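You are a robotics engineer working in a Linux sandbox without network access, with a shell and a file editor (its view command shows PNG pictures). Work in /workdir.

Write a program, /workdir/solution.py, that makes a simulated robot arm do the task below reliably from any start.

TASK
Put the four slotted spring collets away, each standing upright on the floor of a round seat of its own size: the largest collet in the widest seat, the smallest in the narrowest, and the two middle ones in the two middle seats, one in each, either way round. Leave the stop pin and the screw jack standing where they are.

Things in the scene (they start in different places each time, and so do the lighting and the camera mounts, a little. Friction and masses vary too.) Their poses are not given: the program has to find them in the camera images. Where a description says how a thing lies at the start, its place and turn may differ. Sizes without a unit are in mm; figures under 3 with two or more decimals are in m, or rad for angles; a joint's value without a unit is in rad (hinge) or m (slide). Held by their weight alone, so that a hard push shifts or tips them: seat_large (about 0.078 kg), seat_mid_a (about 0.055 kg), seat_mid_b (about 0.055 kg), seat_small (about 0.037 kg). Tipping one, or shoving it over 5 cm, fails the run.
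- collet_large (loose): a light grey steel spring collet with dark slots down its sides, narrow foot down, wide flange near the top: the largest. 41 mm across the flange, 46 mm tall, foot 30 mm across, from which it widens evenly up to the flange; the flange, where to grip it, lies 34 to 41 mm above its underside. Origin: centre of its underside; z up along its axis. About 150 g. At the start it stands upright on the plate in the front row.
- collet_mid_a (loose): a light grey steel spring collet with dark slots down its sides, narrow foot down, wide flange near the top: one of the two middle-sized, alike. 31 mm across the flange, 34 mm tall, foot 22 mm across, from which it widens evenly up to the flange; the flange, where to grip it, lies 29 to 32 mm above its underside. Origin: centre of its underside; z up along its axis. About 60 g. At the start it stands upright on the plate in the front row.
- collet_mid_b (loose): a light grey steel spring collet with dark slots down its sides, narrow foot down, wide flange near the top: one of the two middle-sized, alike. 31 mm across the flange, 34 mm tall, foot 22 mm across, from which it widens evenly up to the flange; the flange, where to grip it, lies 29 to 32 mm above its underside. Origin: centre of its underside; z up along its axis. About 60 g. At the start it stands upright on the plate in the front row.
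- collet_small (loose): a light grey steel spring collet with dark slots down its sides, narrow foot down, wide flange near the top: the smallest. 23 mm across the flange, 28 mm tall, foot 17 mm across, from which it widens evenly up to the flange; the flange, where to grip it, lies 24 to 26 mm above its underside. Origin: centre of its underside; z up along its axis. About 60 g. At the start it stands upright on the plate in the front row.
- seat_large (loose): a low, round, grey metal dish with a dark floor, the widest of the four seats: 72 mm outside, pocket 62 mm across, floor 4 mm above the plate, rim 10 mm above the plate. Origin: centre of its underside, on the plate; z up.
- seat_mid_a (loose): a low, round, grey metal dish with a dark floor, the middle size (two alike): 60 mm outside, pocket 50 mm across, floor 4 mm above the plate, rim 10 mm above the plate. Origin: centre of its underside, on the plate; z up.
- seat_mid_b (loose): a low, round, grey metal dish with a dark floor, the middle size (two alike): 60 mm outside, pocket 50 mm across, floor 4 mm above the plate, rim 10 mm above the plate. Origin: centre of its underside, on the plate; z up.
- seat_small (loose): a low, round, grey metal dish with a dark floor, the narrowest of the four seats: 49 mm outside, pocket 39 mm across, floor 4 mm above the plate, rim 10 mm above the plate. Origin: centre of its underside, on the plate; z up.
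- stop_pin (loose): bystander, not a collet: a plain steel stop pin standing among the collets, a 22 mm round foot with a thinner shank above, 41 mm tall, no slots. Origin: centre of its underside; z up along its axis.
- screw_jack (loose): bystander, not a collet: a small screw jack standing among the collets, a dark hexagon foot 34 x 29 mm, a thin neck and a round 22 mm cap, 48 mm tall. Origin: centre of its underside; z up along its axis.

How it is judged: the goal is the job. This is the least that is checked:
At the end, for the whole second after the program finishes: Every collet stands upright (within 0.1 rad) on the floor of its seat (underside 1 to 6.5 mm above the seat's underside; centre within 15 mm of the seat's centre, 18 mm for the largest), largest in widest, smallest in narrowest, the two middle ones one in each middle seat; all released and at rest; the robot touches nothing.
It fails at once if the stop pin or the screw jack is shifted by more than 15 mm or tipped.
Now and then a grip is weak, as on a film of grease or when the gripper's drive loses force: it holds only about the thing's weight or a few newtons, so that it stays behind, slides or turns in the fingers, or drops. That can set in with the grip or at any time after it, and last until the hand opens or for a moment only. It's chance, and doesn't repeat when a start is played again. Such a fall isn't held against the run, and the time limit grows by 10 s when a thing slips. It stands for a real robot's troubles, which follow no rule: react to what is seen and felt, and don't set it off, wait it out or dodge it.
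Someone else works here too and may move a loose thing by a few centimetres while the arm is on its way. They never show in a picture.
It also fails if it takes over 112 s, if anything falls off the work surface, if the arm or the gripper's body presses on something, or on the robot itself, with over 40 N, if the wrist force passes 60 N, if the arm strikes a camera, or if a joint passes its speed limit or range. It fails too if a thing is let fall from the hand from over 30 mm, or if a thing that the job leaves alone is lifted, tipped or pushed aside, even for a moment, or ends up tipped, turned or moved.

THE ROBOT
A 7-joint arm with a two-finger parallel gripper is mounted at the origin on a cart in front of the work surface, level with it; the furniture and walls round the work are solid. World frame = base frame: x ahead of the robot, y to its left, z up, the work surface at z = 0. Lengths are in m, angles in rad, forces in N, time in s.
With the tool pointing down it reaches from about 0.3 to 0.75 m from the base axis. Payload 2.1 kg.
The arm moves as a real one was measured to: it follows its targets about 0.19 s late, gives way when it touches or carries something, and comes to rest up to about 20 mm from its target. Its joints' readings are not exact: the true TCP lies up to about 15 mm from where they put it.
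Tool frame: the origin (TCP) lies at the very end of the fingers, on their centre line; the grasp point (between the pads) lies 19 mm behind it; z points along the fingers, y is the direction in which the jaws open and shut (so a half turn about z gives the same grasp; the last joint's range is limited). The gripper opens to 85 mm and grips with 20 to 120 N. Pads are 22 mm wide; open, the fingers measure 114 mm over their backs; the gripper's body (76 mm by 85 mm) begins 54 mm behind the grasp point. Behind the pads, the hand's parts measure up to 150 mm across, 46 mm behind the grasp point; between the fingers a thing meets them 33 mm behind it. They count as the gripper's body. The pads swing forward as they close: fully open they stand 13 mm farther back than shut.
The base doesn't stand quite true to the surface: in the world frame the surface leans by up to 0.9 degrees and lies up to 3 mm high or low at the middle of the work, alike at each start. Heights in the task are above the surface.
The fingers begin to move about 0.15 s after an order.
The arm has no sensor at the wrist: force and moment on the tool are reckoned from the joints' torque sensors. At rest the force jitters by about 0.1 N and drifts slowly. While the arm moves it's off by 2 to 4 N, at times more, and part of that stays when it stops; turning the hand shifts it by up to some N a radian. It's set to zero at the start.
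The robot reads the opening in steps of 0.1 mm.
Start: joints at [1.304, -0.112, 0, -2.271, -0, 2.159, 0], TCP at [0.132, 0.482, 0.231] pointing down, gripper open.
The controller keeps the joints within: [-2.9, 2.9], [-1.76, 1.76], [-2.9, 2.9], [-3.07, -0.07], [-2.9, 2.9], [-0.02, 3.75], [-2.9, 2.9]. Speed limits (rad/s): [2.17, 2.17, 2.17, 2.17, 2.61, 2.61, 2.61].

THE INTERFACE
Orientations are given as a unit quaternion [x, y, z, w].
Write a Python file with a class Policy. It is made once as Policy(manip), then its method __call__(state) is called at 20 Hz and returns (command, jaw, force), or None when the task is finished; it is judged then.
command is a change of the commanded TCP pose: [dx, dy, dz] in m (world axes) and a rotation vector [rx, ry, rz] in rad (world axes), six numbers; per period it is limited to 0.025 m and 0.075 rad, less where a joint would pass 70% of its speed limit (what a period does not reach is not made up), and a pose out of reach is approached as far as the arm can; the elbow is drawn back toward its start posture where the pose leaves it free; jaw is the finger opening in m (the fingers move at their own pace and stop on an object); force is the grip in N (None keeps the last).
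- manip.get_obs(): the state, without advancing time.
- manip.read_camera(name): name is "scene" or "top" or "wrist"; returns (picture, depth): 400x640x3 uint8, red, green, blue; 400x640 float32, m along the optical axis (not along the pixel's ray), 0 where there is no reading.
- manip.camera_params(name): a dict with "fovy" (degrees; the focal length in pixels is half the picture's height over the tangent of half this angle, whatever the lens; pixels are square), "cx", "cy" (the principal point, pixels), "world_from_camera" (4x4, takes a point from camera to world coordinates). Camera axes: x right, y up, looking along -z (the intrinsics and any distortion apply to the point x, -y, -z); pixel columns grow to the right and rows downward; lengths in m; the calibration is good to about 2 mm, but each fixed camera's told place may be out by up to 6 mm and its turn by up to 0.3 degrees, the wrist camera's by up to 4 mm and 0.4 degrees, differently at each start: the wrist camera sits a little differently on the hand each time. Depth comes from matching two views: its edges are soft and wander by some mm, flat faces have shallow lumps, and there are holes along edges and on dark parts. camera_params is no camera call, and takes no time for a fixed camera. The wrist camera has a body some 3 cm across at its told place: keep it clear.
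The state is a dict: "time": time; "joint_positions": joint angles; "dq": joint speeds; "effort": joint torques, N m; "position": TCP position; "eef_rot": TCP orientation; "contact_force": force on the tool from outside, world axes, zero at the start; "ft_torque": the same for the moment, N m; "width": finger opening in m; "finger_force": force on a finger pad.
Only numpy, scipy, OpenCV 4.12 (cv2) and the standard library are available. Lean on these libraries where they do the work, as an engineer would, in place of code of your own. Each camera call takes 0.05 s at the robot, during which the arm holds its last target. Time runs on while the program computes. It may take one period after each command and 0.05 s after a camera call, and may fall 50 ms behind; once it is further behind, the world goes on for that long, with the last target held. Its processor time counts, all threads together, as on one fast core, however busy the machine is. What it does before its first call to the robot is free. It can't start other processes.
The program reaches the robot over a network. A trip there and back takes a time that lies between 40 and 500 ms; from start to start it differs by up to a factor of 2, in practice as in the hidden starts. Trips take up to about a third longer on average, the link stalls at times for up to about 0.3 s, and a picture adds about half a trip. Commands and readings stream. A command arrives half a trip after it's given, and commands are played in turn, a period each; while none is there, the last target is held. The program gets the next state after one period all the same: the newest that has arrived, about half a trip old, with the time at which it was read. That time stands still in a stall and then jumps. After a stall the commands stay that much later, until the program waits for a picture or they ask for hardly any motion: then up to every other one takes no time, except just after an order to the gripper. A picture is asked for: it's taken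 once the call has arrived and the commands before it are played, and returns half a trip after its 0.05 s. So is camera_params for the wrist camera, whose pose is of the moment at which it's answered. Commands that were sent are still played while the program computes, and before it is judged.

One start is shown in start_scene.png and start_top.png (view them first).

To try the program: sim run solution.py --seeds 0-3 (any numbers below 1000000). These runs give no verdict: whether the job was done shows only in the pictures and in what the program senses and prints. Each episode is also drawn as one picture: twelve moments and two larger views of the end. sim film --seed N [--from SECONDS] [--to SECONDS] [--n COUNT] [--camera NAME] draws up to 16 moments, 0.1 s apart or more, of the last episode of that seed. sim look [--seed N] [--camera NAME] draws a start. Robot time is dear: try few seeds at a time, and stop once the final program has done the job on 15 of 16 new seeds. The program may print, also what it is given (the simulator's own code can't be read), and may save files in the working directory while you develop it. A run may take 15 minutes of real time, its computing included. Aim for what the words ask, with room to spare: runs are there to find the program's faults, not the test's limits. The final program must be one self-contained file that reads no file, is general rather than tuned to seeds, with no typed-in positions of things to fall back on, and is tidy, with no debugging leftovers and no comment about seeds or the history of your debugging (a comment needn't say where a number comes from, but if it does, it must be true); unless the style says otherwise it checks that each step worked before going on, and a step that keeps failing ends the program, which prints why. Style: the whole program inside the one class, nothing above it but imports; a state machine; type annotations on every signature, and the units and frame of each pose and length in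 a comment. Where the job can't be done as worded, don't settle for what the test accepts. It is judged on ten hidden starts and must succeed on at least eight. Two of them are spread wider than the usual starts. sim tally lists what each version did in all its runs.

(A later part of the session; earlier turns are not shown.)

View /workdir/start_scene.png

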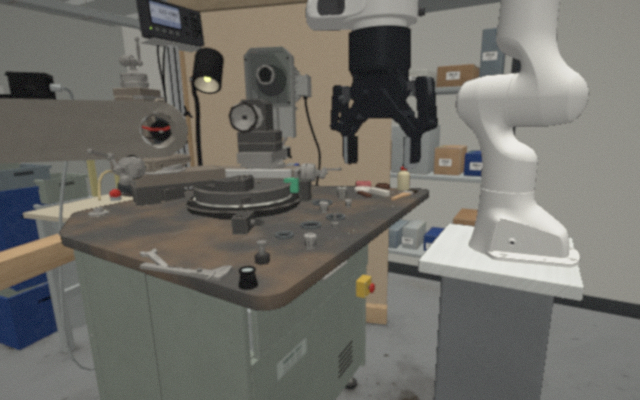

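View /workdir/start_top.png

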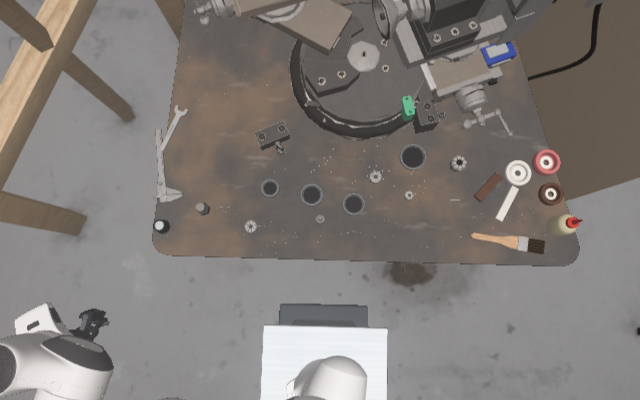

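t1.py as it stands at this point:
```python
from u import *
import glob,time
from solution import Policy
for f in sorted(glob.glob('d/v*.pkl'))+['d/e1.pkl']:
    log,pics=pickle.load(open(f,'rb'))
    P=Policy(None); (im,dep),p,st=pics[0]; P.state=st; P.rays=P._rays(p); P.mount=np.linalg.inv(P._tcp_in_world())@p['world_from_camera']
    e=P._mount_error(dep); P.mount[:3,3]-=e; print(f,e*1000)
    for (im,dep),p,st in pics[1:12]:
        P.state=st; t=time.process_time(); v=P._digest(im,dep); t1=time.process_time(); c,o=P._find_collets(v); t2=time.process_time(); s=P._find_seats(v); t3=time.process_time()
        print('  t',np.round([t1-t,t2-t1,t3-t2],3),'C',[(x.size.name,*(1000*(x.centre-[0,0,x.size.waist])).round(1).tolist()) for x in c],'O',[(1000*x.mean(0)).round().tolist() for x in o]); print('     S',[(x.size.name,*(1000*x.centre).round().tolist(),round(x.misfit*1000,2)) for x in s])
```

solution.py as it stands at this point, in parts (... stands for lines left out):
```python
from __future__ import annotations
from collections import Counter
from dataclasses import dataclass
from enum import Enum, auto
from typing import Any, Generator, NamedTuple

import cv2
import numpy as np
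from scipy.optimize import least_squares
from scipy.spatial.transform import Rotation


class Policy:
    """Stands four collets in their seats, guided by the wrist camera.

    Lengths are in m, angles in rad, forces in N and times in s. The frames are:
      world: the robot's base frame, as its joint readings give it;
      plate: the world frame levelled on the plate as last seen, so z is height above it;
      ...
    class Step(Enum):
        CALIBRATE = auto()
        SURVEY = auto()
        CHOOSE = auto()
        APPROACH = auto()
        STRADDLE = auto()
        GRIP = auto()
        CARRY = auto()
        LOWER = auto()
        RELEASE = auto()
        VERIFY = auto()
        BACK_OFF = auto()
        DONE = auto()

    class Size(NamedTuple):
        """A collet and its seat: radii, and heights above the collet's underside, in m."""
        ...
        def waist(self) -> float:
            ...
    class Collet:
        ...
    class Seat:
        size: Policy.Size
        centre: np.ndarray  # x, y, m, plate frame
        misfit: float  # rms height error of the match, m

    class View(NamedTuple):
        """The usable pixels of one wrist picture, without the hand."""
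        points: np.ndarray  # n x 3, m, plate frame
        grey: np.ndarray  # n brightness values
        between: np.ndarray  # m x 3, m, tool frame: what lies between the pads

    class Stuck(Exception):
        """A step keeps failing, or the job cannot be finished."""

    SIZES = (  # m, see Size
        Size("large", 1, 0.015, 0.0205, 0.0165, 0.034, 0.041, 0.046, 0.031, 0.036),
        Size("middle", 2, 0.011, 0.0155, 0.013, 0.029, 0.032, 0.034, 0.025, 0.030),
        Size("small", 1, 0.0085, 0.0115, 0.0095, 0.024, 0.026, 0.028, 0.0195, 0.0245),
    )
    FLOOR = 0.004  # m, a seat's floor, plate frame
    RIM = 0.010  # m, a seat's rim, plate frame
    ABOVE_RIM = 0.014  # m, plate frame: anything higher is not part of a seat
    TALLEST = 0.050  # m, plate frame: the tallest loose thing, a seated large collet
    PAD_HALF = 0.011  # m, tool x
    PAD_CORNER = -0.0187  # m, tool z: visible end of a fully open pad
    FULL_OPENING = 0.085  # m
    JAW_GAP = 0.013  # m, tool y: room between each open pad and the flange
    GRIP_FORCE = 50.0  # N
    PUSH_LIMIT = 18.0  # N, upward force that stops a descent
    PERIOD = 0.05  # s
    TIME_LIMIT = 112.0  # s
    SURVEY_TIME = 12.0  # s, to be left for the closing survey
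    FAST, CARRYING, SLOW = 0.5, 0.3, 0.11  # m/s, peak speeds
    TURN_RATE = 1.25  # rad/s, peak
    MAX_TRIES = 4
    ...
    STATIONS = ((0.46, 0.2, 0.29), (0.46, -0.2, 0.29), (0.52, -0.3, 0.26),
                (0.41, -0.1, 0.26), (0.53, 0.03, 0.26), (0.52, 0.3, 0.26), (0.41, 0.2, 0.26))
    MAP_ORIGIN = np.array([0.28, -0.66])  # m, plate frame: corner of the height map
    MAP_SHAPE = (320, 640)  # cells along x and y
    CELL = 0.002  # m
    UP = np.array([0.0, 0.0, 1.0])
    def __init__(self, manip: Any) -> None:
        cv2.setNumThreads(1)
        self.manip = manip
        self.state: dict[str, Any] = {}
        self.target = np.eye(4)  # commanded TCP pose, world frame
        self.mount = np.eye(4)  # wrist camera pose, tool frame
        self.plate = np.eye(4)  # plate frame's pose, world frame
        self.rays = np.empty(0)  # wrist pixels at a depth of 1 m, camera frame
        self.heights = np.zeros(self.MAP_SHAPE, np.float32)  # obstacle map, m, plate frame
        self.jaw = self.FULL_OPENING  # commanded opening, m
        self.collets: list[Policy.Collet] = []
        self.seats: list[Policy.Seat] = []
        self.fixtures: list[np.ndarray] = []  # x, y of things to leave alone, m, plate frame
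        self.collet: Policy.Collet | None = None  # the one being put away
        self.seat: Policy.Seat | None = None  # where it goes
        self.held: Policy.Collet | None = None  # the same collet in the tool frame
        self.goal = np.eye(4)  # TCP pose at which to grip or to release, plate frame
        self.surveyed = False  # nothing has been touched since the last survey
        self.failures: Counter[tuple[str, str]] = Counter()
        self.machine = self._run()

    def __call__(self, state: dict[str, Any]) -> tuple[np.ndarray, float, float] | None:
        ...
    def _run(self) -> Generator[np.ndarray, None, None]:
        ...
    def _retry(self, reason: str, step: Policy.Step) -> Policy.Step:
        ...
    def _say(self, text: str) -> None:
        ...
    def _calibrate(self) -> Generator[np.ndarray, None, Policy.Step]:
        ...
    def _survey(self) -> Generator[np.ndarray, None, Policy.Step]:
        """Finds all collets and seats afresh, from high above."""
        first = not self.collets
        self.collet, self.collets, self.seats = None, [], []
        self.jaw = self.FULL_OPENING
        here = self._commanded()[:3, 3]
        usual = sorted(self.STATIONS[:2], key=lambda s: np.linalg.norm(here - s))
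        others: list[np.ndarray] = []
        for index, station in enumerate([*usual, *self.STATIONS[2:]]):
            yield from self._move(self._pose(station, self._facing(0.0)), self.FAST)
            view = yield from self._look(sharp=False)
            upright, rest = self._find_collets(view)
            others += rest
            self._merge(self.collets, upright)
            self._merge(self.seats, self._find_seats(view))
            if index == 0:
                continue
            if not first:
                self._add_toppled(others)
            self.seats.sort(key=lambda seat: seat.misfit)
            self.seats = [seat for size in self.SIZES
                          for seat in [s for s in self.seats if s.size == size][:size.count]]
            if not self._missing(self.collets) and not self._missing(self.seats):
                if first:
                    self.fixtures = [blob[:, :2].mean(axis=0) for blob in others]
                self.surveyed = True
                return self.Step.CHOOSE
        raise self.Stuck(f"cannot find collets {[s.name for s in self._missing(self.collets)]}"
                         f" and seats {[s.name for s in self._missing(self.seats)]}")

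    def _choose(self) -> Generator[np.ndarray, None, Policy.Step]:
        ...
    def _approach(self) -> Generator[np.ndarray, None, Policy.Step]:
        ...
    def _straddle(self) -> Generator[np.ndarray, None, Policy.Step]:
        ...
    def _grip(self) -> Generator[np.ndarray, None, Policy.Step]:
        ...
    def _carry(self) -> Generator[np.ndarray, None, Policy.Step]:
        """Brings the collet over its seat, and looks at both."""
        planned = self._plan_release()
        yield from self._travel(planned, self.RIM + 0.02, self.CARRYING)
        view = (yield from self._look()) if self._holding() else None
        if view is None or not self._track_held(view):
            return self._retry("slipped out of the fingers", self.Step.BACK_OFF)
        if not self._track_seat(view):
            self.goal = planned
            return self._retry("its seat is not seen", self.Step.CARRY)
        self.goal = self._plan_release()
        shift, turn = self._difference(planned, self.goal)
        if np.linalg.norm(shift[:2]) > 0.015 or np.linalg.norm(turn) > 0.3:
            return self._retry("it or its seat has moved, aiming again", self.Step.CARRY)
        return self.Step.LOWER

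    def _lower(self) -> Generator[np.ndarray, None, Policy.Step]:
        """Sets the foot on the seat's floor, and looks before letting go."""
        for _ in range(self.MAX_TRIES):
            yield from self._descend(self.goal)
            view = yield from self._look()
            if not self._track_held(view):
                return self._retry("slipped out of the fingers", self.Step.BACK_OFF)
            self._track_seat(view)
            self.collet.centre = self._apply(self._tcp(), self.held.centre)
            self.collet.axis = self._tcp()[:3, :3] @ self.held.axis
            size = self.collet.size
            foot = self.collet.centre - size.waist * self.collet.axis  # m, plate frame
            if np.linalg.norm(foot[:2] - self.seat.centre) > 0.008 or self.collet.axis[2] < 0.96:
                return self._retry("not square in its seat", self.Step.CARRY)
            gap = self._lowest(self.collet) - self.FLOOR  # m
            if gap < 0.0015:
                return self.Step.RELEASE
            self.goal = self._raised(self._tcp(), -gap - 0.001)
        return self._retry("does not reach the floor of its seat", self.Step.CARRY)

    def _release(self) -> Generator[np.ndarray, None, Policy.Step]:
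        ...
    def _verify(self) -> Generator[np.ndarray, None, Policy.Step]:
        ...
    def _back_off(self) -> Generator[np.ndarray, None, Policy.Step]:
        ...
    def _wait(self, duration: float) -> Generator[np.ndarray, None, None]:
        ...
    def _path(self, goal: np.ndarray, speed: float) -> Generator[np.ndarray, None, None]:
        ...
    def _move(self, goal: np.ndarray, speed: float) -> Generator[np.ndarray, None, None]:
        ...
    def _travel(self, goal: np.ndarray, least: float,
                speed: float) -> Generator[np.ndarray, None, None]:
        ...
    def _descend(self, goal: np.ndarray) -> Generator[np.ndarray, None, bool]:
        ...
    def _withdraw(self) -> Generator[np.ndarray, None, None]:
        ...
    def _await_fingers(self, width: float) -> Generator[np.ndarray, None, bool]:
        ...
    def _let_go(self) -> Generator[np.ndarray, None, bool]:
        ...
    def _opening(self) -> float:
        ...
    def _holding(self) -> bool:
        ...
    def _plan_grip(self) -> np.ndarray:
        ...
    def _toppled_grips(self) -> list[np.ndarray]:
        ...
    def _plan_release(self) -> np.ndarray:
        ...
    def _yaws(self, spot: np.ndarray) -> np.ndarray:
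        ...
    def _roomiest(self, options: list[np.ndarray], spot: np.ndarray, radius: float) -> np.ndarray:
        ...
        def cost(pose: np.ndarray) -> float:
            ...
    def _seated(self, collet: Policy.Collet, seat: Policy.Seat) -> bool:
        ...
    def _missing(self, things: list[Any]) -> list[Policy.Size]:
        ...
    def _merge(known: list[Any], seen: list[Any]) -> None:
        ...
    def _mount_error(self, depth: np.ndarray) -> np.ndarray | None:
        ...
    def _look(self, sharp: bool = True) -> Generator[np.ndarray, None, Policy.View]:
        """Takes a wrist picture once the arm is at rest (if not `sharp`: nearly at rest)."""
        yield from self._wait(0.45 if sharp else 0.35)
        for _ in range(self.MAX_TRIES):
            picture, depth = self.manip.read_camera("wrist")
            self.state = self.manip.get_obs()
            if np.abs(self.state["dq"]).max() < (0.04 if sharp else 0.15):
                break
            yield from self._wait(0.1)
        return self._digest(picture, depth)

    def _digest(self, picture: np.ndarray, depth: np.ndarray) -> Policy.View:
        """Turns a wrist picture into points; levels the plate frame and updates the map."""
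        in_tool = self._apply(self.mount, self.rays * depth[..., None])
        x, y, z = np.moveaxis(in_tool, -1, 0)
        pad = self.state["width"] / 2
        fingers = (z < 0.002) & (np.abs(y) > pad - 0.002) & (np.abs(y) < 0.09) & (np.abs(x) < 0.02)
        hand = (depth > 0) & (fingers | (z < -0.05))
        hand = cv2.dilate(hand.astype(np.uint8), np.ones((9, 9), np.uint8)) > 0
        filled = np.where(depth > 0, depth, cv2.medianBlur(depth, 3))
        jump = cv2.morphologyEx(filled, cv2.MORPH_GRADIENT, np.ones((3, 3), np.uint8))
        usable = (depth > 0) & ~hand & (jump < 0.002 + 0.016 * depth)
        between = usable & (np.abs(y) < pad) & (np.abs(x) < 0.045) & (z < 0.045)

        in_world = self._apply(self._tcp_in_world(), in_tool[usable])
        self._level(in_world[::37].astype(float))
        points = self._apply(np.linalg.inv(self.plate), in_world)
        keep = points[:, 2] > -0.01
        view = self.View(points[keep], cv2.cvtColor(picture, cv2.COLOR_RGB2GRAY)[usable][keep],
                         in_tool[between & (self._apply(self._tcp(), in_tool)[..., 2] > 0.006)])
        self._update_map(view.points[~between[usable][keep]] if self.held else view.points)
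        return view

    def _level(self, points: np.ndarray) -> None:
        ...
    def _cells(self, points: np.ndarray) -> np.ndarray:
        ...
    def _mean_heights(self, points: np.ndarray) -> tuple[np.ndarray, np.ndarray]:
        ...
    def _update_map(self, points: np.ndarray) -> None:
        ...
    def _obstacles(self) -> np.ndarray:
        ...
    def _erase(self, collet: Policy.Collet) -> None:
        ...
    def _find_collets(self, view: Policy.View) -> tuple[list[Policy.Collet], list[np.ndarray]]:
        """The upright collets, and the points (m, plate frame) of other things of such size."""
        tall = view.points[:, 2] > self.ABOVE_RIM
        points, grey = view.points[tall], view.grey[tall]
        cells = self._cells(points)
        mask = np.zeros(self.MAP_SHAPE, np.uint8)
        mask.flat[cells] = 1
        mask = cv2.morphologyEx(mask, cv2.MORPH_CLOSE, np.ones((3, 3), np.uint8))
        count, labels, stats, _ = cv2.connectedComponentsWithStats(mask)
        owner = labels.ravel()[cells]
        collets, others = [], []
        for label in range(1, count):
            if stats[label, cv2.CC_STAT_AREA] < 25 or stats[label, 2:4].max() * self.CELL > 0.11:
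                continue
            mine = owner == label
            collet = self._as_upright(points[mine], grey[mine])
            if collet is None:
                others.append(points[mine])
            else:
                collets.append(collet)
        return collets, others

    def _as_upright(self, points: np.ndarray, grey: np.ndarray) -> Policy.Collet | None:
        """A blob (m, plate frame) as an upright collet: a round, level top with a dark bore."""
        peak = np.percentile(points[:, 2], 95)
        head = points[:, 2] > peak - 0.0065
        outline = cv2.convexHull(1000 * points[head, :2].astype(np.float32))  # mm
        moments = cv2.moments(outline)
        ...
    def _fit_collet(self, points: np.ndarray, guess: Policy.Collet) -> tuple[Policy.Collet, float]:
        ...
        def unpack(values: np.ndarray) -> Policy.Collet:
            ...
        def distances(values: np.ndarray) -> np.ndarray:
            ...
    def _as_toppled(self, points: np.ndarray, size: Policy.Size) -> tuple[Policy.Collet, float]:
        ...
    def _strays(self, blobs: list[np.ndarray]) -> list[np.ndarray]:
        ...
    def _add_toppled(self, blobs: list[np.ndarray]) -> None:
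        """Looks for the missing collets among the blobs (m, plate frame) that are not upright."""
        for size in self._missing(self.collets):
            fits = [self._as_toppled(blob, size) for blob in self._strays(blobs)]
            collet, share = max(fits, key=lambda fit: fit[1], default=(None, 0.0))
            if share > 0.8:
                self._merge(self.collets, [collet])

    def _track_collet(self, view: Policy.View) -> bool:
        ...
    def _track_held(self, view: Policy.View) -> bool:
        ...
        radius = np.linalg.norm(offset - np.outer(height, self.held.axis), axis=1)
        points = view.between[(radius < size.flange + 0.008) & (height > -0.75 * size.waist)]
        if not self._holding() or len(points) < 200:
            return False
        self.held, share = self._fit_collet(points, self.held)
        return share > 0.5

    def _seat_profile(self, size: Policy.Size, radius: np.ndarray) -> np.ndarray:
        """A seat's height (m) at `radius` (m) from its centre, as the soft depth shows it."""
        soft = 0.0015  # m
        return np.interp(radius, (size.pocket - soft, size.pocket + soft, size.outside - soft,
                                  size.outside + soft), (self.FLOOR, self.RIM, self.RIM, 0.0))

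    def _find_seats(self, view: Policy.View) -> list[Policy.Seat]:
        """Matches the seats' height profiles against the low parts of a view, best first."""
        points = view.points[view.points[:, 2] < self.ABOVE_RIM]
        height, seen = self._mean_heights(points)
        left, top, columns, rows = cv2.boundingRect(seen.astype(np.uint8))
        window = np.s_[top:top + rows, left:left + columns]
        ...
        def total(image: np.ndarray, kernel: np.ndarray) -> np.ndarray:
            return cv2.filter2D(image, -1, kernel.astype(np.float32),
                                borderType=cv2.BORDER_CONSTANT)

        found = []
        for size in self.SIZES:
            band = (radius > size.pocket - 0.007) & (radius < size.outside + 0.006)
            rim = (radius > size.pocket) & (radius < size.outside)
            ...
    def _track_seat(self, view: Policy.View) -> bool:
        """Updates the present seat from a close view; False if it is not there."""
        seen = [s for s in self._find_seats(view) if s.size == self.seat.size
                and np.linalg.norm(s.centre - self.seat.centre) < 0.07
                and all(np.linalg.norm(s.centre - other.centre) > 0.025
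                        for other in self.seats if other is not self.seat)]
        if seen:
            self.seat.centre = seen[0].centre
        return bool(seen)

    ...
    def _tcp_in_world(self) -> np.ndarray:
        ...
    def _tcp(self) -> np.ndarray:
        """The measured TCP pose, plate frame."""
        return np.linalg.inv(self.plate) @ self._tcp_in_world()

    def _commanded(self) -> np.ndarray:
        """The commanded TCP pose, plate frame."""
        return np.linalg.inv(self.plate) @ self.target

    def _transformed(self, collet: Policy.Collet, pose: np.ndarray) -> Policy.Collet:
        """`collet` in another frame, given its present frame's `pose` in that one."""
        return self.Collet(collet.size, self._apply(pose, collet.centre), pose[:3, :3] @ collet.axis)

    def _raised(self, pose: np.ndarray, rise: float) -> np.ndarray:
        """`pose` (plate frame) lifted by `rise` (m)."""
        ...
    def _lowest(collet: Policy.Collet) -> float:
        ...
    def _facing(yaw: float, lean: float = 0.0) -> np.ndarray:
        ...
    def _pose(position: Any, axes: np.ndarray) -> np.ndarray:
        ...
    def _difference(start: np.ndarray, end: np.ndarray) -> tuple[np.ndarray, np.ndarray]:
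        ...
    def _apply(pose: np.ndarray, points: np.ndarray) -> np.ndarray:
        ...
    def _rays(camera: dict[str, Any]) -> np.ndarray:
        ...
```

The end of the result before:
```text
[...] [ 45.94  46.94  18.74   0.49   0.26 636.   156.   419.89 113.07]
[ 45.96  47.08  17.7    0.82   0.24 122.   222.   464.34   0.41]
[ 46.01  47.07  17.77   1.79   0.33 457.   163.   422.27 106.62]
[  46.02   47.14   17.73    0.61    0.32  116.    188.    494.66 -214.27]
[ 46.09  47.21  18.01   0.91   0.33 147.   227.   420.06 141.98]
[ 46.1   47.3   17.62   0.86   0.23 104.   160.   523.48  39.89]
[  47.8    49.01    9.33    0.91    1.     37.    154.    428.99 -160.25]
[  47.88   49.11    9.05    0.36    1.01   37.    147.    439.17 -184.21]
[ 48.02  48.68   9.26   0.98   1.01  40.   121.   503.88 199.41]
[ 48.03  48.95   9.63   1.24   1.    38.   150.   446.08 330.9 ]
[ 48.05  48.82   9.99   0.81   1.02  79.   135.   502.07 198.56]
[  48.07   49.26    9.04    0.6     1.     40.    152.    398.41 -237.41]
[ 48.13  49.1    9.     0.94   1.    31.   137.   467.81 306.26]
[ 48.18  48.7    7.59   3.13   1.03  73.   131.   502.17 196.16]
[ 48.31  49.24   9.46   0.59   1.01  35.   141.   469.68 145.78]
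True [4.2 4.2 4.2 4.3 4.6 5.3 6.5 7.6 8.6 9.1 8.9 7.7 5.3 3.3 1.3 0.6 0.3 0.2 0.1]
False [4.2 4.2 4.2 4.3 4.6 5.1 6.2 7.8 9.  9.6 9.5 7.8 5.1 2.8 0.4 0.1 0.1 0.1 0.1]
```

```bash
cd /workdir; python3 - <<'E'
import re
s=open('solution.py').read()
def rep(a,b,n=1):
    global s
    assert s.count(a)>=1,a
    s=s.replace(a,b)
def fn(name,new):
    global s
    m=re.search(r'    def %s\(.*?(?=\n    (def |@|# ---))'%name,s,re.S); assert m,name
    s=s[:m.start()]+new.lstrip('\n')+s[m.end():]
rep("from scipy.optimize","from scipy.fft import irfft2, rfft2\nfrom scipy.optimize")
rep("import Rotation\n","import Rotation\nfrom scipy.special import ndtr\n")
rep("        grey: np.ndarray  # n brightness values\n","")
rep('''            picture, depth = self.manip.read_camera("wrist")''','''            depth = self.manip.read_camera("wrist")[1]''')
rep("self._digest(picture, depth)","self._digest(depth)")
rep("def _digest(self, picture: np.ndarray, depth","def _digest(self, depth")
rep('''        view = self.View(points[keep], cv2.cvtColor(picture, cv2.COLOR_RGB2GRAY)[usable][keep],
                         in_tool[between & (self._apply(self._tcp(), in_tool)[..., 2] > 0.006)])
        self._update_map(view.points[~between[usable][keep]] if self.held else view.points)
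        return view
''','''        self._update_map(points[keep & ~between] if self.held else points[keep])
        return self.View(points[keep], in_tool[between & (points[:, 2] > 0.006)])
''')
rep('''        between = usable & (np.abs(y) < pad) & (np.abs(x) < 0.045) & (z < 0.045)

        in_world = self._apply(self._tcp_in_world(), in_tool[usable])
''','''        between = ((np.abs(y) < pad) & (np.abs(x) < 0.045) & (z < 0.045))[usable]
        in_tool = in_tool[usable]

        in_world = self._apply(self._tcp_in_world(), in_tool)
''')
rep('''        tall = view.points[:, 2] > self.ABOVE_RIM
        points, grey = view.points[tall], view.grey[tall]
''','''        points = view.points[view.points[:, 2] > self.ABOVE_RIM]
''')
rep('''            mine = owner == label
            collet = self._as_upright(points[mine], grey[mine])
            if collet is None:
                others.append(points[mine])
''','''            blob = points[owner == label]
            collet = self._as_upright(blob)
            if collet is None:
                others.append(blob)
''')
fn('_as_upright','''
    def _as_upright(self, points: np.ndarray) -> Policy.Collet | None:
        """A blob (m, plate frame) as an upright collet: a round, level top of the right size."""
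        head = points[points[:, 2] > np.percentile(points[:, 2], 95) - 0.0065]
        outline = cv2.convexHull(1000 * head[:, :2].astype(np.float32))  # mm
        moments = cv2.moments(outline)
        if moments["m00"] < 150:
            return None
        middle = np.array([moments["m10"], moments["m01"]]) / moments["m00"] / 1000
        radius = np.sqrt(moments["m00"] / np.pi) / 1000
        out = np.linalg.norm(head[:, :2] - middle, axis=1) / radius
        face = head[(out > 0.5) & (out < 0.8)]
        if len(face) < 15 or cv2.minEnclosingCircle(outline)[1] / 1000 > radius + 0.003:
            return None
        basis = np.column_stack([face[:, :2] - middle, np.ones(len(face))])
        if np.hypot(*np.linalg.lstsq(basis, face[:, 2], rcond=None)[0][:2]) > 0.15:
            return None
        top = np.median(face[:, 2])
        for size in self.SIZES:
            underside = top - size.height
            # The depth's soft edges take about 2 mm off the radius.
            if (abs(radius + 0.002 - size.flange) < 0.0024
                    and min(abs(underside), abs(underside - self.FLOOR)) < 0.0019):
                return self.Collet(size, np.append(middle, underside + size.waist), self.UP)
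        return None
''')
fn('_seat_profile','''
    def _seat_kernels(self, size: Policy.Size) -> np.ndarray:
        """Spectra, on the map's grid, of a seat's extent, its rim, its profile and its square."""
        rows, columns = (np.fft.fftfreq(n, 1 / n) * self.CELL for n in self.MAP_SHAPE)
        radius = np.hypot(rows[:, None], columns)  # m
        band = (radius > size.pocket - 0.007) & (radius < size.outside + 0.006)
        rim = (radius > size.pocket) & (radius < size.outside)
        soft = 0.0016  # m, blur of the depth's edges
        profile = band * (self.FLOOR + (self.RIM - self.FLOOR) * ndtr((radius - size.pocket) / soft)
                          - self.RIM * ndtr((radius - size.outside) / soft))  # m
        return rfft2(np.array([band, rim / rim.sum(), profile, profile ** 2], np.float32))
''')
fn('_find_seats','''
    def _find_seats(self, view: Policy.View, least: float) -> list[Policy.Seat]:
        """Seats that show at `least` that share of their rim, best match of profile first."""
        height, seen = self._mean_heights(view.points[view.points[:, 2] < self.ABOVE_RIM])
        ones, heights, squares = rfft2(np.array([seen, height, height ** 2], np.float32))
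        found = []
        for size, (band, rim, profile, square) in zip(self.SIZES, self.seat_kernels):
            error, count, shown = irfft2(np.array(
                [squares * band - 2 * heights * profile + ones * square, ones * band, ones * rim]))
            misfit = np.sqrt(np.maximum(error, 0) / np.maximum(count, 1))  # m
            misfit[shown < least] = 1.0
            best = (misfit < 0.0021) & (misfit == cv2.erode(misfit, np.ones((15, 15), np.uint8)))
            found += [self.Seat(size, self.MAP_ORIGIN + (cell + 0.5) * self.CELL, misfit[tuple(cell)])
                      for cell in np.argwhere(best)]
        return self._distinct(sorted(found, key=lambda seat: seat.misfit))
''')
fn('_merge','''
    def _distinct(sightings: list[Any]) -> list[Any]:
        """The collets or seats without later sightings of the same ones."""
        things: list[Any] = []
        for thing in sightings:
            if all(np.linalg.norm(thing.centre[:2] - t.centre[:2]) > 0.02 for t in things):
                things.append(thing)
        return things
''')
rep("self._merge(self.collets, [collet])","self.collets = self._distinct([*self.collets, collet])")
rep('''            self._merge(self.collets, upright)
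            self._merge(self.seats, self._find_seats(view))
''','''            self.collets = self._distinct(self.collets + upright)
            self.seats = self._distinct(sorted(self.seats + self._find_seats(view, 0.5),
                                               key=lambda seat: seat.misfit))
''')
rep("            self.seats.sort(key=lambda seat: seat.misfit)\n","")
rep("self._find_seats(view) if","self._find_seats(view, 0.25) if")
rep("        self.jaw = self.FULL_OPENING  # commanded","        self.seat_kernels = [self._seat_kernels(size) for size in self.SIZES]\n        self.jaw = self.FULL_OPENING  # commanded")
open('solution.py','w').write(s)
E
sed -i 's/_digest(im,dep)/_digest(dep)/; s/_find_seats(v)/_find_seats(v,.25)/' t1.py; python3 t1.py | sed 's/O \[.*//'
```

```text
d/v15742.pkl [-0.7532 -3.1005 -1.4002]
  t [0.068 0.012 0.061] C [('small', 400.6, 307.3, -0.1), ('large', 416.4, 126.2, -0.2), ('middle', 466.9, 39.2, -0.2), ('middle', 495.4, 266.3, 0.1)] 
     S [('middle', 479.0, 193.0, np.float32(1.05)), ('large', 487.0, -65.0, np.float32(1.19)), ('small', 565.0, 57.0, np.float32(1.52))]
  t [0.056 0.009 0.063] C [('middle', 461.9, 32.3, 0.1)] 
     S [('middle', 537.0, -223.0, np.float32(1.31)), ('large', 483.0, -69.0, np.float32(1.37)), ('small', 559.0, 55.0, np.float32(1.54))]
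d/v23569.pkl [-1.2161 -2.0428 -0.5115]
  t [0.041 0.007 0.046] C [('middle', 448.9, 141.4, -0.0), ('middle', 473.6, 230.0, -0.3)] 
     S [('large', 563.0, 283.0, np.float32(1.26)), ('middle', 583.0, -1.0, np.float32(1.31)), ('middle', 467.0, -11.0, np.float32(1.41))]
  t [0.038 0.007 0.042] C [('small', 436.8, -183.2, -0.2), ('large', 494.7, -214.3, 0.0)] 
     S [('middle', 463.0, -15.0, np.float32(1.26)), ('middle', 579.0, -5.0, np.float32(1.39)), ('small', 491.0, -139.0, np.float32(1.53))]
d/v32232.pkl [-3.4434 -2.7708  3.3187]
  t [0.04  0.008 0.04 ] C [('small', 432.5, 70.6, -0.4), ('middle', 436.7, 280.9, -0.2), ('large', 466.8, 10.5, -0.1)] 
     S [('small', 515.0, 113.0, np.float32(1.15)), ('middle', 521.0, 309.0, np.float32(1.21)), ('middle', 559.0, -73.0, np.float32(1.36))]
  t [0.036 0.007 0.043] C [('small', 430.3, 62.7, -0.2), ('large', 464.3, 0.4, -0.0), ('middle', 505.3, -271.1, -0.3)] 
     S [('large', 597.0, -273.0, np.float32(1.25)), ('small', 513.0, 109.0, np.float32(1.43)), ('middle', 555.0, -75.0, np.float32(1.46))]
d/v36569.pkl [-1.5618 -1.9941  2.8856]
  t [0.042 0.007 0.039] C [('large', 420.1, 142.0, 0.1), ('small', 511.5, 53.6, -0.5)] 
     S [('small', 531.0, 117.0, np.float32(1.15)), ('middle', 491.0, -49.0, np.float32(1.36)), ('large', 557.0, 349.0, np.float32(1.42))]
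  t [0.043 0.007 0.046] C [('middle', 414.0, -278.7, -0.2), ('middle', 502.0, -281.9, -0.1), ('small', 506.0, 44.8, -0.5)] 
     S [('middle', 485.0, -55.0, np.float32(1.25)), ('small', 525.0, 111.0, np.float32(1.27)), ('middle', 615.0, -259.0, np.float32(1.29))]
d/v66406.pkl [ 2.3396 -2.3646  1.5965]
  t [0.081 0.013 0.081] C [('middle', 397.1, 172.9, -0.1), ('large', 523.5, 39.9, 0.1)] 
     S [('middle', 605.0, 277.0, np.float32(1.34)), ('middle', 583.0, 103.0, np.float32(1.41))]
  t [0.082 0.013 0.083] C [('middle', 361.7, -318.6, 0.0), ('large', 521.4, 30.5, -0.1), ('small', 571.6, -170.8, -0.7)] 
     S [('large', 463.0, -139.0, np.float32(1.14)), ('middle', 581.0, 101.0, np.float32(1.45)), ('small', 465.0, -281.0, np.float32(1.47))]
d/v74705.pkl [0.6012 0.8106 0.2216]
  t [0.082 0.015 0.077] C [('middle', 517.4, -18.3, -0.2), ('small', 523.2, 121.9, -0.6)] 
     S [('small', 495.0, 47.0, np.float32(1.15)), ('middle', 557.0, 279.0, np.float32(1.37))]
  t [0.08  0.012 0.089] C [('middle', 512.9, -26.7, -0.2), ('middle', 531.7, -101.9, 0.1), ('large', 555.9, -226.2, -0.3)] 
     S [('large', 467.0, -169.0, np.float32(0.84)), ('small', 491.0, 43.0, np.float32(1.19)), ('middle', 471.0, -327.0, np.float32(1.35))]
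d/e1.pkl [ 1.2412 -3.1831  0.0285]
  t [0.066 0.011 0.069] C [('large', 422.3, 113.5, -0.2)] 
     S [('middle', 605.0, 269.0, np.float32(1.1)), ('middle', 557.0, 13.0, np.float32(1.31)), ('small', 495.0, 117.0, np.float32(1.47))]
  t [0.077 0.008 0.085] C [('large', 420.6, 111.7, -0.1)] 
     S [('small', 493.0, 117.0, np.float32(1.09)), ('middle', 555.0, 13.0, np.float32(1.22))]
  t [0.082 0.011 0.076] C [('large', 419.9, 113.1, -0.1)] 
     S [('small', 491.0, 119.0, np.float32(1.0))]
  t [0.043 0.006 0.073] C [] 
     S [('small', 493.0, 119.0, np.float32(1.26))]
  t [0.06  0.006 0.074] C [] 
     S []
  t [0.064 0.009 0.075] C [('large', 422.3, 106.6, 0.0)] 
     S [('middle', 553.0, 11.0, np.float32(1.04)), ('large', 567.0, -179.0, np.float32(1.18)), ('small', 491.0, 115.0, np.float32(1.23))]
  t [0.07  0.01  0.078] C [('large', 422.5, 107.1, -0.1)] 
     S [('middle', 553.0, 13.0, np.float32(1.1)), ('small', 491.0, 117.0, np.float32(1.13)), ('middle', 567.0, -171.0, np.float32(1.47))]
  t [0.071 0.013 0.086] C [('small', 458.2, -251.3, -0.1), ('middle', 527.5, -302.9, -0.0)] 
     S [('large', 565.0, -181.0, np.float32(0.95)), ('middle', 551.0, 9.0, np.float32(1.09))]
  t [0.073 0.01  0.077] C [('small', 458.9, -250.3, -0.1), ('middle', 527.5, -301.8, -0.1)] 
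     S [('large', 565.0, -181.0, np.float32(1.02))]
  t [0.068 0.008 0.08 ] C [('small', 457.4, -250.0, 0.0), ('middle', 527.0, -301.7, -0.0)] 
     S [('middle', 551.0, 9.0, np.float32(0.99)), ('large', 565.0, -181.0, np.float32(1.1))]
  t [0.073 0.007 0.081] C [('small', 457.0, -248.4, -0.1)] 
     S [('middle', 551.0, 11.0, np.float32(1.05)), ('large', 565.0, -179.0, np.float32(1.32))]
```

```bash
cd /workdir; cat > dbg_tail.py <<'E'

Base=Policy
import pickle,os
class Policy(Base):
    V=True
    def __init__(s,m):
        super().__init__(m); s.log=[]; s.pics=[]; s.cur=''
        for st in s.Step:
            n='_'+st.name.lower()
            if hasattr(s,n): setattr(s,n,s.wrap(st.name,getattr(s,n)))
    def wrap(s,name,f):
        def g():
            s.cur=name
            r=yield from f()
            return r
        return g
    def __call__(s,st):
        try: r=super().__call__(st)
        except Exception:
            s.dump(); raise
        s.log.append((s.cur,st,s.target.copy(),s.jaw))
        if r is None: s.dump()
        return r
    def dump(s):
        n='d/r%d.pkl'%int(abs(s.mount[:3,3].sum())*1e7%10000); print(n); pickle.dump((s.log,s.pics,s.mount,s.rays),open('/workdir/'+n,'wb'))
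    def _digest(s,d):
        v=super()._digest(d)
        s.pics.append((s.cur,d.astype('f4'),s.state,None if s.held is None else (s.held.size.name,s.held.centre.copy(),s.held.axis.copy())))
        if s.V:
            t=s._tcp(); e=(t[:3,3]-s.goal[:3,3])@t[:3,:3]
            print('%.1f %s tcp%s yaw%d e%s dq%.2f F%s w%.1f ff%d'%(s.state['time'],s.cur,(t[:3,3]*1000).round().astype(int),np.degrees(np.arctan2(t[1,0],t[0,0])),(e*1000).round(1) if s.cur in('STRADDLE','LOWER') else '',abs(s.state['dq']).max(),s.state['contact_force'].round(),s.state['width']*1000,s.state['finger_force']))
        return v
    def _fit_collet(s,p,g):
        c,sh=super()._fit_collet(p,g)
        if s.V and s.held: print('    held',(c.centre*1000).round(1),c.axis.round(2),round(sh,2),len(p))
        return c,sh
E
cat > mk.sh <<'E'
cat solution.py dbg_tail.py > dbg.py
E
sh mk.sh; sim run dbg.py --seeds 0-1
```

```text
seed 0: ran (58.67 s, 1.4 s of it while the program computed)
  peaks (forces smoothed over 0.04 s; joint_speed as a share of its limit): {'wrist_N': 5.81, 'joint_speed': 0.6}
  printed:
    2.9 SURVEY tcp[464 195 281] yaw1 e dq0.09 F[ 5. -5. -1.] w85.0 ff0
    5.2 SURVEY tcp[ 454 -200  292] yaw0 e dq0.11 F[ 2. -6. -1.] w85.0 ff0
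    7.8 APPROACH tcp[ 523 -303   66] yaw0 e dq0.03 F[ 5. -4. -2.] w57.0 ff0
    9.6 STRADDLE tcp[ 523 -303   17] yaw1 e[-2.3 -0.3 -3. ] dq0.03 F[ 3. -5.  0.] w57.0 ff0
    13.1 CARRY tcp[551   5  50] yaw0 e dq0.00 F[ 6. -5. -2.] w27.7 ff49
        held [  2.8   0.3 -13.4] [ 0.01  0.   -1.  ] 0.98 4720
    14.4 LOWER tcp[546  11  26] yaw0 e[-4.1  0.4 -4.4] dq0.01 F[ 3. -4. -1.] w27.7 ff49
        held [  2.8  -0.2 -13.4] [ 0.  0. -1.] 1.0 4715
    15.3 LOWER tcp[546  10  22] yaw0 e[ 0.   0.4 -1.9] dq0.01 F[ 3. -5. -0.] w27.7 ff49
        held [  3.   -0.1 -13.3] [ 0.01 -0.   -1.  ] 0.98 4727
    16.9 VERIFY tcp[555  10  71] yaw0 e dq0.00 F[ 4. -5. -2.] w57.0 ff0
     16.9 s  middle collet seated, 4.4 mm off centre
    18.9 APPROACH tcp[590 392  60] yaw0 e dq0.03 F[ 5. -6. -2.] w57.0 ff0
    20.3 STRADDLE tcp[585 396  15] yaw0 e[-3.   4.3 -1.1] dq0.02 F[ 4. -5. -1.] w57.0 ff0
    21.1 STRADDLE tcp[589 402  15] yaw0 e[ 1.4 -1.1 -1.1] dq0.01 F[ 3. -5. -0.] w57.0 ff0
    23.7 CARRY tcp[613 266  40] yaw13 e dq0.01 F[ 4. -6. -1.] w27.6 ff49
        held [ -1.1  -0.  -15. ] [ 0.    0.01 -1.  ] 0.99 4828
    25.0 LOWER tcp[602 266  23] yaw15 e[-2.8  1.9 -3.7] dq0.00 F[ 2. -2.  0.] w27.6 ff49
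        held [ -1.    0.3 -14.9] [ 0.01  0.   -1.  ] 0.99 4801
    25.9 LOWER tcp[600 266  21] yaw15 e[-1.6 -0.4 -2.6] dq0.00 F[ 3. -3.  1.] w27.6 ff49
        held [ -0.9   0.  -15. ] [ 0.01  0.01 -1.  ] 0.99 4783
    26.8 LOWER tcp[599 267  20] yaw15 e[-0.7 -0.5 -1.1] dq0.00 F[ 3. -5.  0.] w27.6 ff49
        held [ -0.9  -0.7 -15. ] [-0. -0. -1.] 0.99 4855
    28.3 VERIFY tcp[608 272  72] yaw15 e dq0.02 F[ 4. -4. -1.] w57.0 ff0
     28.3 s  middle collet seated, 5.2 mm off centre
    30.4 APPROACH tcp[424 111  66] yaw13 e dq0.00 F[ 5. -3. -0.] w67.0 ff0
    32.0 STRADDLE tcp[415 110  22] yaw15 e[-3.9  1.  -3.8] dq0.00 F[ 4. -3.  0.] w67.0 ff0
    32.9 STRADDLE tcp[414 111  20] yaw15 e[-4.1  1.1 -2. ] dq0.01 F[ 3. -5.  1.] w67.0 ff0
    33.7 STRADDLE tcp[418 113  18] yaw15 e[0.4 0.2 0.1] dq0.01 F[ 4. -3. -1.] w67.0 ff0
    37.8 CARRY tcp[ 562 -186   75] yaw14 e dq0.03 F[ 4. -6. -1.] w38.6 ff50
        held [  2.1   0.1 -18.7] [-0.  0. -1.] 0.99 10154
    39.4 LOWER tcp[ 559 -177   24] yaw15 e[-2.9 -3.8 -1.5] dq0.03 F[ 3. -1. -2.] w38.6 ff50
        held [  2.   -0.2 -18.7] [-0.    0.01 -1.  ] 0.99 9971
    41.0 VERIFY tcp[ 572 -181   71] yaw15 e dq0.02 F[ 2. -2. -1.] w67.0 ff0
     41.0 s  large collet seated, 7.4 mm off centre
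    42.6 APPROACH tcp[ 459 -255   65] yaw13 e dq0.01 F[ 4. -5. -0.] w49.0 ff0
    44.2 STRADDLE tcp[ 452 -247   18] yaw15 e[-3.2 -3.9 -4.5] dq0.01 F[ 3. -3. -0.] w49.0 ff0
    45.0 STRADDLE tcp[ 451 -247   16] yaw15 e[-4.1 -3.2 -2.4] dq0.01 F[ 3. -4. -0.] w49.0 ff0
    45.9 STRADDLE tcp[ 457 -249   14] yaw15 e[0.3 0.7 0.2] dq0.01 F[ 3. -3. -1.] w49.0 ff0
    50.3 CARRY tcp[492 114  64] yaw30 e dq0.04 F[ 4. -3. -1.] w19.6 ff48
        held [ -0.7   0.  -10.8] [ 0.06  0.02 -1.  ] 0.97 2285
    51.9 LOWER tcp[490 117  19] yaw30 e[-3.2 -0.6 -0.9] dq0.04 F[ 4. -2. -2.] w19.6 ff48
        held [ -0.6  -0.1 -10.7] [ 0.06  0.01 -1.  ] 0.97 2293
    53.5 VERIFY tcp[503 118  71] yaw29 e dq0.02 F[ 4. -1. -1.] w49.0 ff0
     53.5 s  small collet seated, 2.1 mm off centre
    55.1 SURVEY tcp[464 198 285] yaw1 e dq0.01 F[ 3. -3. -2.] w85.0 ff0
    57.1 SURVEY tcp[ 455 -199  292] yaw-1 e dq0.11 F[ 2. -5.  1.] w85.0 ff0
     57.1 s  finished: every collet was seen upright in its seat
    d/r6687.pkl
seed 1: ran (54.36 s, 0.9 s of it while the program computed)
  peaks (forces smoothed over 0.04 s; joint_speed as a share of its limit): {'wrist_N': 5.14, 'joint_speed': 0.63}
  printed:
    2.9 SURVEY tcp[464 196 279] yaw1 e dq0.09 F[-6.  2. -1.] w85.0 ff0
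    5.2 SURVEY tcp[ 454 -200  290] yaw0 e dq0.11 F[-5.  2.  2.] w85.0 ff0
    7.9 APPROACH tcp[ 553 -225   65] yaw0 e dq0.03 F[-4.  1.  1.] w67.0 ff0
    9.3 STRADDLE tcp[ 554 -223   21] yaw0 e[-2.5 -0.4 -3.1] dq0.04 F[-5.  1.  1.] w67.0 ff0
    10.2 STRADDLE tcp[ 556 -223   21] yaw0 e[-0.6  0.1 -3. ] dq0.03 F[-5.  1.  1.] w67.0 ff0
    12.4 CARRY tcp[ 467 -172   43] yaw0 e dq0.00 F[-4.  1. -1.] w38.5 ff50
        held [  2.8  -0.6 -15.8] [-0. -0. -1.] 0.99 9404
    13.4 LOWER tcp[ 460 -165   31] yaw0 e[-3.6 -0.1 -5.1] dq0.00 F[-4.  1. -0.] w38.5 ff50
        held [  2.8  -0.2 -15.8] [-0.01 -0.01 -1.  ] 1.0 9416
    14.2 LOWER tcp[ 460 -165   26] yaw0 e[-0.  -0.7 -0.8] dq0.00 F[-4.  2. -1.] w38.5 ff50
        held [  2.9  -0.3 -15.8] [-0.01  0.   -1.  ] 0.99 9389
    15.8 VERIFY tcp[ 469 -166   71] yaw0 e dq0.01 F[-6.  1. -2.] w67.0 ff0
     15.8 s  large collet seated, 6.0 mm off centre
    17.9 APPROACH tcp[524 121  64] yaw0 e dq0.03 F[-5.  3.  1.] w49.0 ff0
    19.4 STRADDLE tcp[517 121  16] yaw0 e[-4.2  1.8 -1.6] dq0.03 F[-3. -0.  0.] w49.0 ff0
    20.2 STRADDLE tcp[524 123  15] yaw0 e[ 3.2  0.3 -1.1] dq0.02 F[-5. -1. -1.] w49.0 ff0
    22.9 CARRY tcp[496  36  75] yaw-28 e dq0.01 F[-5.  5.  0.] w19.3 ff48
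        held [-3.2 -0.7 -9.5] [ 0.05  0.04 -1.  ] 0.96 2009
    24.6 LOWER tcp[490  46  24] yaw-29 e[-5.7  2.3 -4.5] dq0.01 F[-7.  4.  0.] w19.3 ff48
        held [-3.3 -0.5 -9.4] [ 0.04  0.01 -1.  ] 0.97 2048
    25.5 LOWER tcp[490  46  21] yaw-30 e[-0.1 -0.2 -2. ] dq0.01 F[-5.  5.  1.] w19.3 ff48
        held [-3.3 -0.4 -9.4] [ 0.05  0.02 -1.  ] 0.96 2071
    27.2 VERIFY tcp[499  49  71] yaw-30 e dq0.01 F[-5.  2. -2.] w49.0 ff0
     27.2 s  small collet seated, 5.4 mm off centre
    28.8 APPROACH tcp[ 529 -105   70] yaw-1 e dq0.00 F[-4.  0. -1.] w57.0 ff0
    30.4 STRADDLE tcp[528 -95  16] yaw0 e[-4.4 -1.5 -2. ] dq0.01 F[-5.  3. -0.] w57.0 ff0
    31.2 STRADDLE tcp[534 -96  15] yaw0 e[ 2.3  0.9 -1. ] dq0.00 F[-4.  1.  0.] w57.0 ff0
    34.7 CARRY tcp[ 471 -328   82] yaw0 e dq0.03 F[-6.  1.  1.] w27.7 ff49
        held [ -2.    0.2 -15. ] [-0.01  0.01 -1.  ] 0.99 4550
    36.5 LOWER tcp[ 469 -320   21] yaw0 e[-3.7 -2.6 -1.7] dq0.02 F[-6.  1.  1.] w27.7 ff49
        held [ -1.8   0.3 -14.8] [ 0.    0.01 -1.  ] 0.99 4690
    38.0 VERIFY tcp[ 481 -326   71] yaw0 e dq0.01 F[-5.  2. -1.] w57.0 ff0
     38.0 s  middle collet seated, 5.1 mm off centre
    40.0 APPROACH tcp[521 -17  60] yaw-14 e dq0.01 F[-6.  3. -0.] w57.0 ff0
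    41.5 STRADDLE tcp[511 -21  18] yaw-14 e[-3.4  1.7 -4.2] dq0.02 F[-5.  2.  2.] w57.0 ff0
    42.2 STRADDLE tcp[511 -19  16] yaw-14 e[-2.8  1.9 -2.2] dq0.02 F[-5.  2.  1.] w57.0 ff0
    46.0 CARRY tcp[555 277  75] yaw-14 e dq0.04 F[-8.  1. -1.] w27.6 ff49
        held [  3.8  -0.3 -13.8] [ 0.    0.01 -1.  ] 0.99 4516
    47.6 LOWER tcp[548 278  22] yaw-14 e[-2.4  4.2 -1.3] dq0.02 F[-6.  1. -0.] w27.6 ff49
        held [  3.6   0.2 -13.7] [-0.    0.01 -1.  ] 0.99 4461
    49.1 VERIFY tcp[560 283  71] yaw-14 e dq0.01 F[-4.  1.  1.] w57.0 ff0
     49.1 s  middle collet seated, 6.3 mm off centre
    50.7 SURVEY tcp[463 202 289] yaw0 e dq0.01 F[-4. -0.  2.] w85.0 ff0
    52.7 SURVEY tcp[ 454 -200  290] yaw0 e dq0.13 F[-5.  2.  1.] w85.0 ff0
     52.7 s  finished: every collet was seen upright in its seat
    d/r339.pkl
seed 0 drawn, picture: /workdir/pics/film_11_0.png
seed 1 drawn, picture: /workdir/pics/film_11_1.png
2 run
```

View /workdir/pics/film_11_0.png

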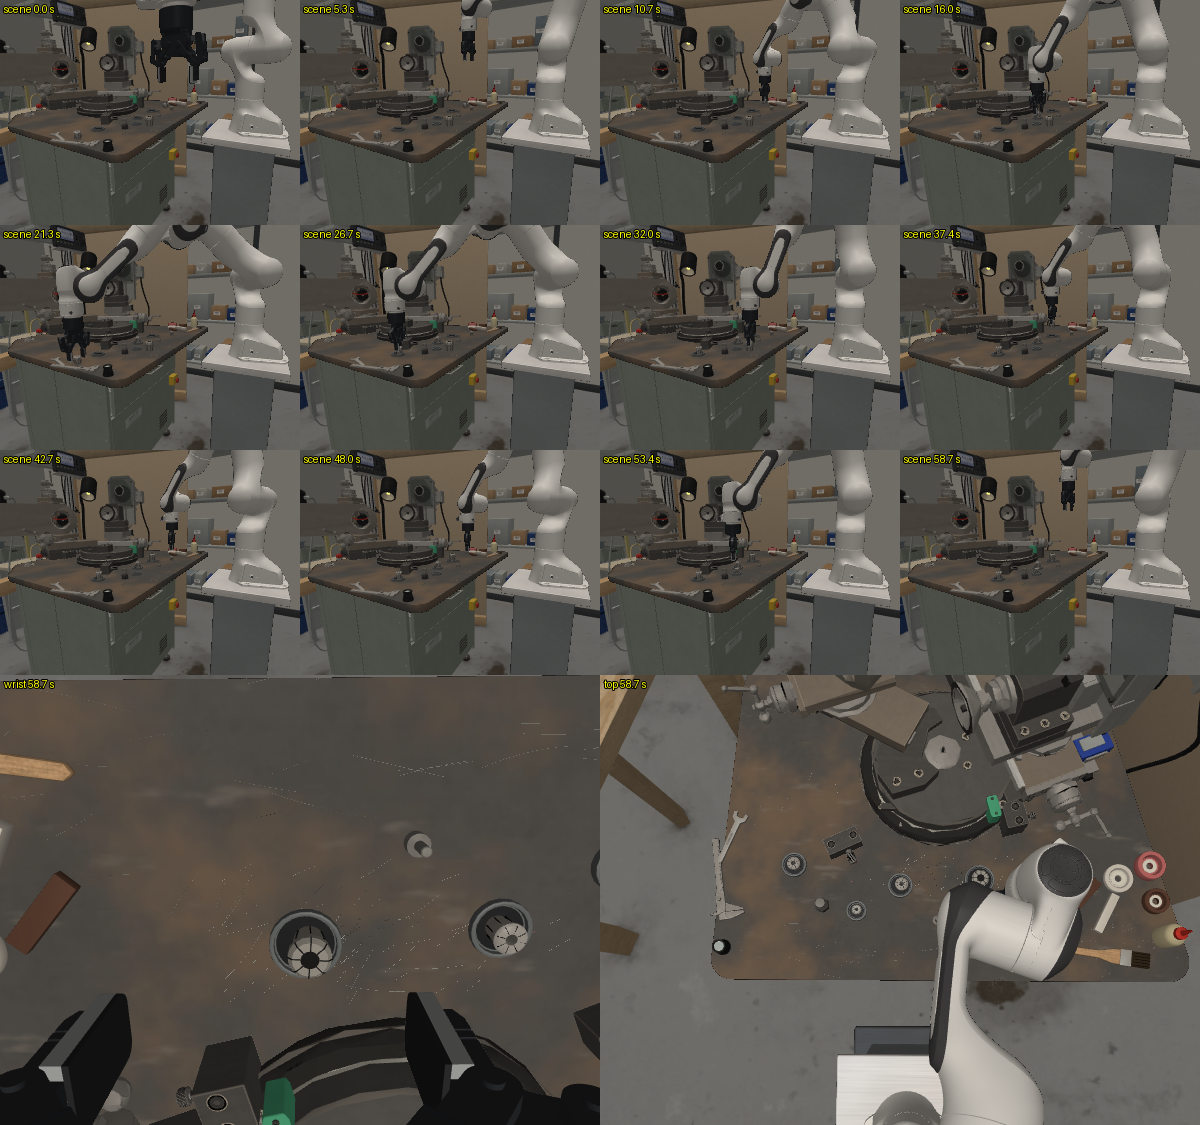

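```bash
cd /workdir; cat > ed.py <<'E'
import re
s=open('solution.py').read()
def rep(a,b):
    global s
    assert s.count(a)==1,(s.count(a),a)
    s=s.replace(a,b)
def fn(name,new):
    global s
    m=re.search(r'    def %s\(.*?(?=\n    (def |@|# ---))'%name,s,re.S); assert m,name
    s=s[:m.start()]+new.lstrip('\n')+s[m.end():]
def save(): open('solution.py','w').write(s)
E
python3 - <<'E'
from ed import *
rep("        LOWER = auto()\n","        ALIGN = auto()\n        LOWER = auto()\n")
rep('''self.Step.CARRY)
        return self.Step.LOWER
''','''self.Step.CARRY)
        return self.Step.ALIGN

    def _align(self) -> Generator[np.ndarray, None, Policy.Step]:
        """Stops with the foot just above the rim, and aims again from there."""
        if not (yield from self._descend(self._raised(self.goal, self.RIM))):
            return self._retry("met something above its seat", self.Step.CARRY)
        view = yield from self._look()
        if not self._track_held(view):
            return self._retry("slipped out of the fingers", self.Step.BACK_OFF)
        self._track_seat(view)
        shift = np.append(self.seat.centre, self.FLOOR) - self._foot()  # m, plate frame
        if np.linalg.norm(shift[:2]) > 0.012:
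            return self._retry("not over its seat", self.Step.CARRY)
        self.goal[:3, 3] = self._tcp()[:3, 3] + shift
        return self.Step.LOWER
''')
rep('''            self.collet.centre = self._apply(self._tcp(), self.held.centre)
            self.collet.axis = self._tcp()[:3, :3] @ self.held.axis
            size = self.collet.size
            foot = self.collet.centre - size.waist * self.collet.axis  # m, plate frame
            if np.linalg.norm(foot[:2] - self.seat.centre) > 0.008 or self.collet.axis[2] < 0.96:
''','''            placed = self._transformed(self.held, self._tcp())
            self.collet.centre, self.collet.axis = placed.centre, placed.axis
            if np.linalg.norm(self._foot()[:2] - self.seat.centre) > 0.008 or placed.axis[2] < 0.96:
''')
rep('''    def _transformed(''','''    def _foot(self) -> np.ndarray:
        """The middle of the held collet's underside, m, plate frame."""
        return self._apply(self._tcp(), self.held.centre - self.held.size.waist * self.held.axis)

    def _transformed(''')
save()
E
sed -i 's/V=True/V=False/' dbg_tail.py; sh mk.sh; rm d/r*.pkl; sim run dbg.py --seeds 2-9
```

```text
seed 2: ran (64.13 s, 1.93 s of it while the program computed)
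  peaks (forces smoothed over 0.04 s; joint_speed as a share of its limit): {'wrist_N': 5.03, 'joint_speed': 0.56}; upsets: ['collet_large was moved 19 mm at 8.8 s']
  printed:
     17.1 s  small collet seated, 2.6 mm off centre
     19.3 s  large collet: has moved, aiming again
     29.3 s  large collet seated, 3.2 mm off centre
     42.4 s  middle collet seated, 1.1 mm off centre
     58.6 s  middle collet seated, 2.3 mm off centre
     62.5 s  finished: every collet was seen upright in its seat
    d/r3452.pkl
seed 3: ran (65.77 s, 0.71 s of it while the program computed)
  peaks (forces smoothed over 0.04 s; joint_speed as a share of its limit): {'wrist_N': 5.15, 'joint_speed': 0.49}; upsets: ['collet_large was moved 25 mm at 5.6 s']
  printed:
     16.9 s  small collet seated, 2.0 mm off centre
     25.7 s  middle collet: not square in its seat
     30.1 s  middle collet seated, 7.2 mm off centre
     42.8 s  middle collet seated, 0.9 mm off centre
     47.4 s  large collet: has moved, aiming again
     60.0 s  large collet seated, 2.6 mm off centre
     64.2 s  finished: every collet was seen upright in its seat
    d/r9350.pkl
seed 4: ran (57.98 s, 0.97 s of it while the program computed)
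  peaks (forces smoothed over 0.04 s; joint_speed as a share of its limit): {'wrist_N': 5.46, 'joint_speed': 0.45}
  printed:
     16.7 s  middle collet seated, 2.2 mm off centre
     27.9 s  small collet seated, 1.1 mm off centre
     39.0 s  large collet seated, 4.5 mm off centre
     52.5 s  middle collet seated, 1.7 mm off centre
     56.2 s  finished: every collet was seen upright in its seat
    d/r3289.pkl
seed 5: ran (63.69 s, 0.53 s of it while the program computed)
  peaks (forces smoothed over 0.04 s; joint_speed as a share of its limit): {'wrist_N': 4.9, 'joint_speed': 0.55}
  printed:
     15.5 s  small collet seated, 2.4 mm off centre
     21.4 s  middle collet: slipped out of the fingers
     32.7 s  middle collet seated, 2.0 mm off centre
     46.4 s  large collet seated, 1.1 mm off centre
     58.4 s  middle collet seated, 2.6 mm off centre
     62.1 s  finished: every collet was seen upright in its seat
    d/r5097.pkl
seed 6: ran (58.56 s, 0.43 s of it while the program computed)
  peaks (forces smoothed over 0.04 s; joint_speed as a share of its limit): {'wrist_N': 5.4, 'joint_speed': 0.46}
  printed:
     12.2 s  middle collet: it or its seat has moved, aiming again
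     17.6 s  middle collet seated, 1.2 mm off centre
     27.5 s  large collet seated, 5.8 mm off centre
     39.2 s  small collet seated, 2.8 mm off centre
     53.2 s  middle collet seated, 3.2 mm off centre
     57.0 s  finished: every collet was seen upright in its seat
    d/r1467.pkl
seed 7: ran (63.12 s, 0.81 s of it while the program computed)
  peaks (forces smoothed over 0.04 s; joint_speed as a share of its limit): {'wrist_N': 9.86, 'joint_speed': 0.62}
  printed:
     15.7 s  middle collet seated, 5.3 mm off centre
     25.9 s  middle collet seated, 3.7 mm off centre
     37.4 s  small collet seated, 3.1 mm off centre
     53.8 s  large collet seated, 0.9 mm off centre
     61.6 s  giving up in APPROACH: the plate is not in view
    d/r9844.pkl
seed 8: ran (64.89 s, 0.87 s of it while the program computed)
  peaks (forces smoothed over 0.04 s; joint_speed as a share of its limit): {'wrist_N': 5.33, 'joint_speed': 0.55}; upsets: ['collet_large was moved 16 mm at 24.3 s']
  printed:
     15.9 s  middle collet seated, 2.8 mm off centre
     27.6 s  middle collet seated, 1.5 mm off centre
     38.6 s  small collet: not square in its seat
     43.6 s  small collet seated, 0.8 mm off centre
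     45.5 s  large collet: has moved, aiming again
     59.2 s  large collet seated, 3.6 mm off centre
     63.3 s  finished: every collet was seen upright in its seat
    d/r8527.pkl
seed 9: ran (62.09 s, 0.84 s of it while the program computed)
  peaks (forces smoothed over 0.04 s; joint_speed as a share of its limit): {'wrist_N': 5.1, 'joint_speed': 0.65}; upsets: ['collet_large was moved 22 mm at 27.3 s']
  printed:
     16.0 s  middle collet seated, 0.9 mm off centre
     26.6 s  middle collet seated, 3.0 mm off centre
     28.3 s  large collet: has moved, aiming again
     42.2 s  large collet seated, 1.5 mm off centre
     56.4 s  small collet seated, 2.6 mm off centre
     60.4 s  finished: every collet was seen upright in its seat
    d/r3108.pkl
seed 2 drawn, picture: /workdir/pics/film_19_2.png
seed 3 drawn, picture: /workdir/pics/film_19_3.png
seed 4 drawn, picture: /workdir/pics/film_19_4.png
seed 5 drawn, picture: /workdir/pics/film_19_5.png
seed 6 drawn, picture: /workdir/pics/film_19_6.png
seed 7 drawn, picture: /workdir/pics/film_19_7.png
seed 8 drawn, picture: /workdir/pics/film_19_8.png
seed 9 drawn, picture: /workdir/pics/film_19_9.png
8 run
```

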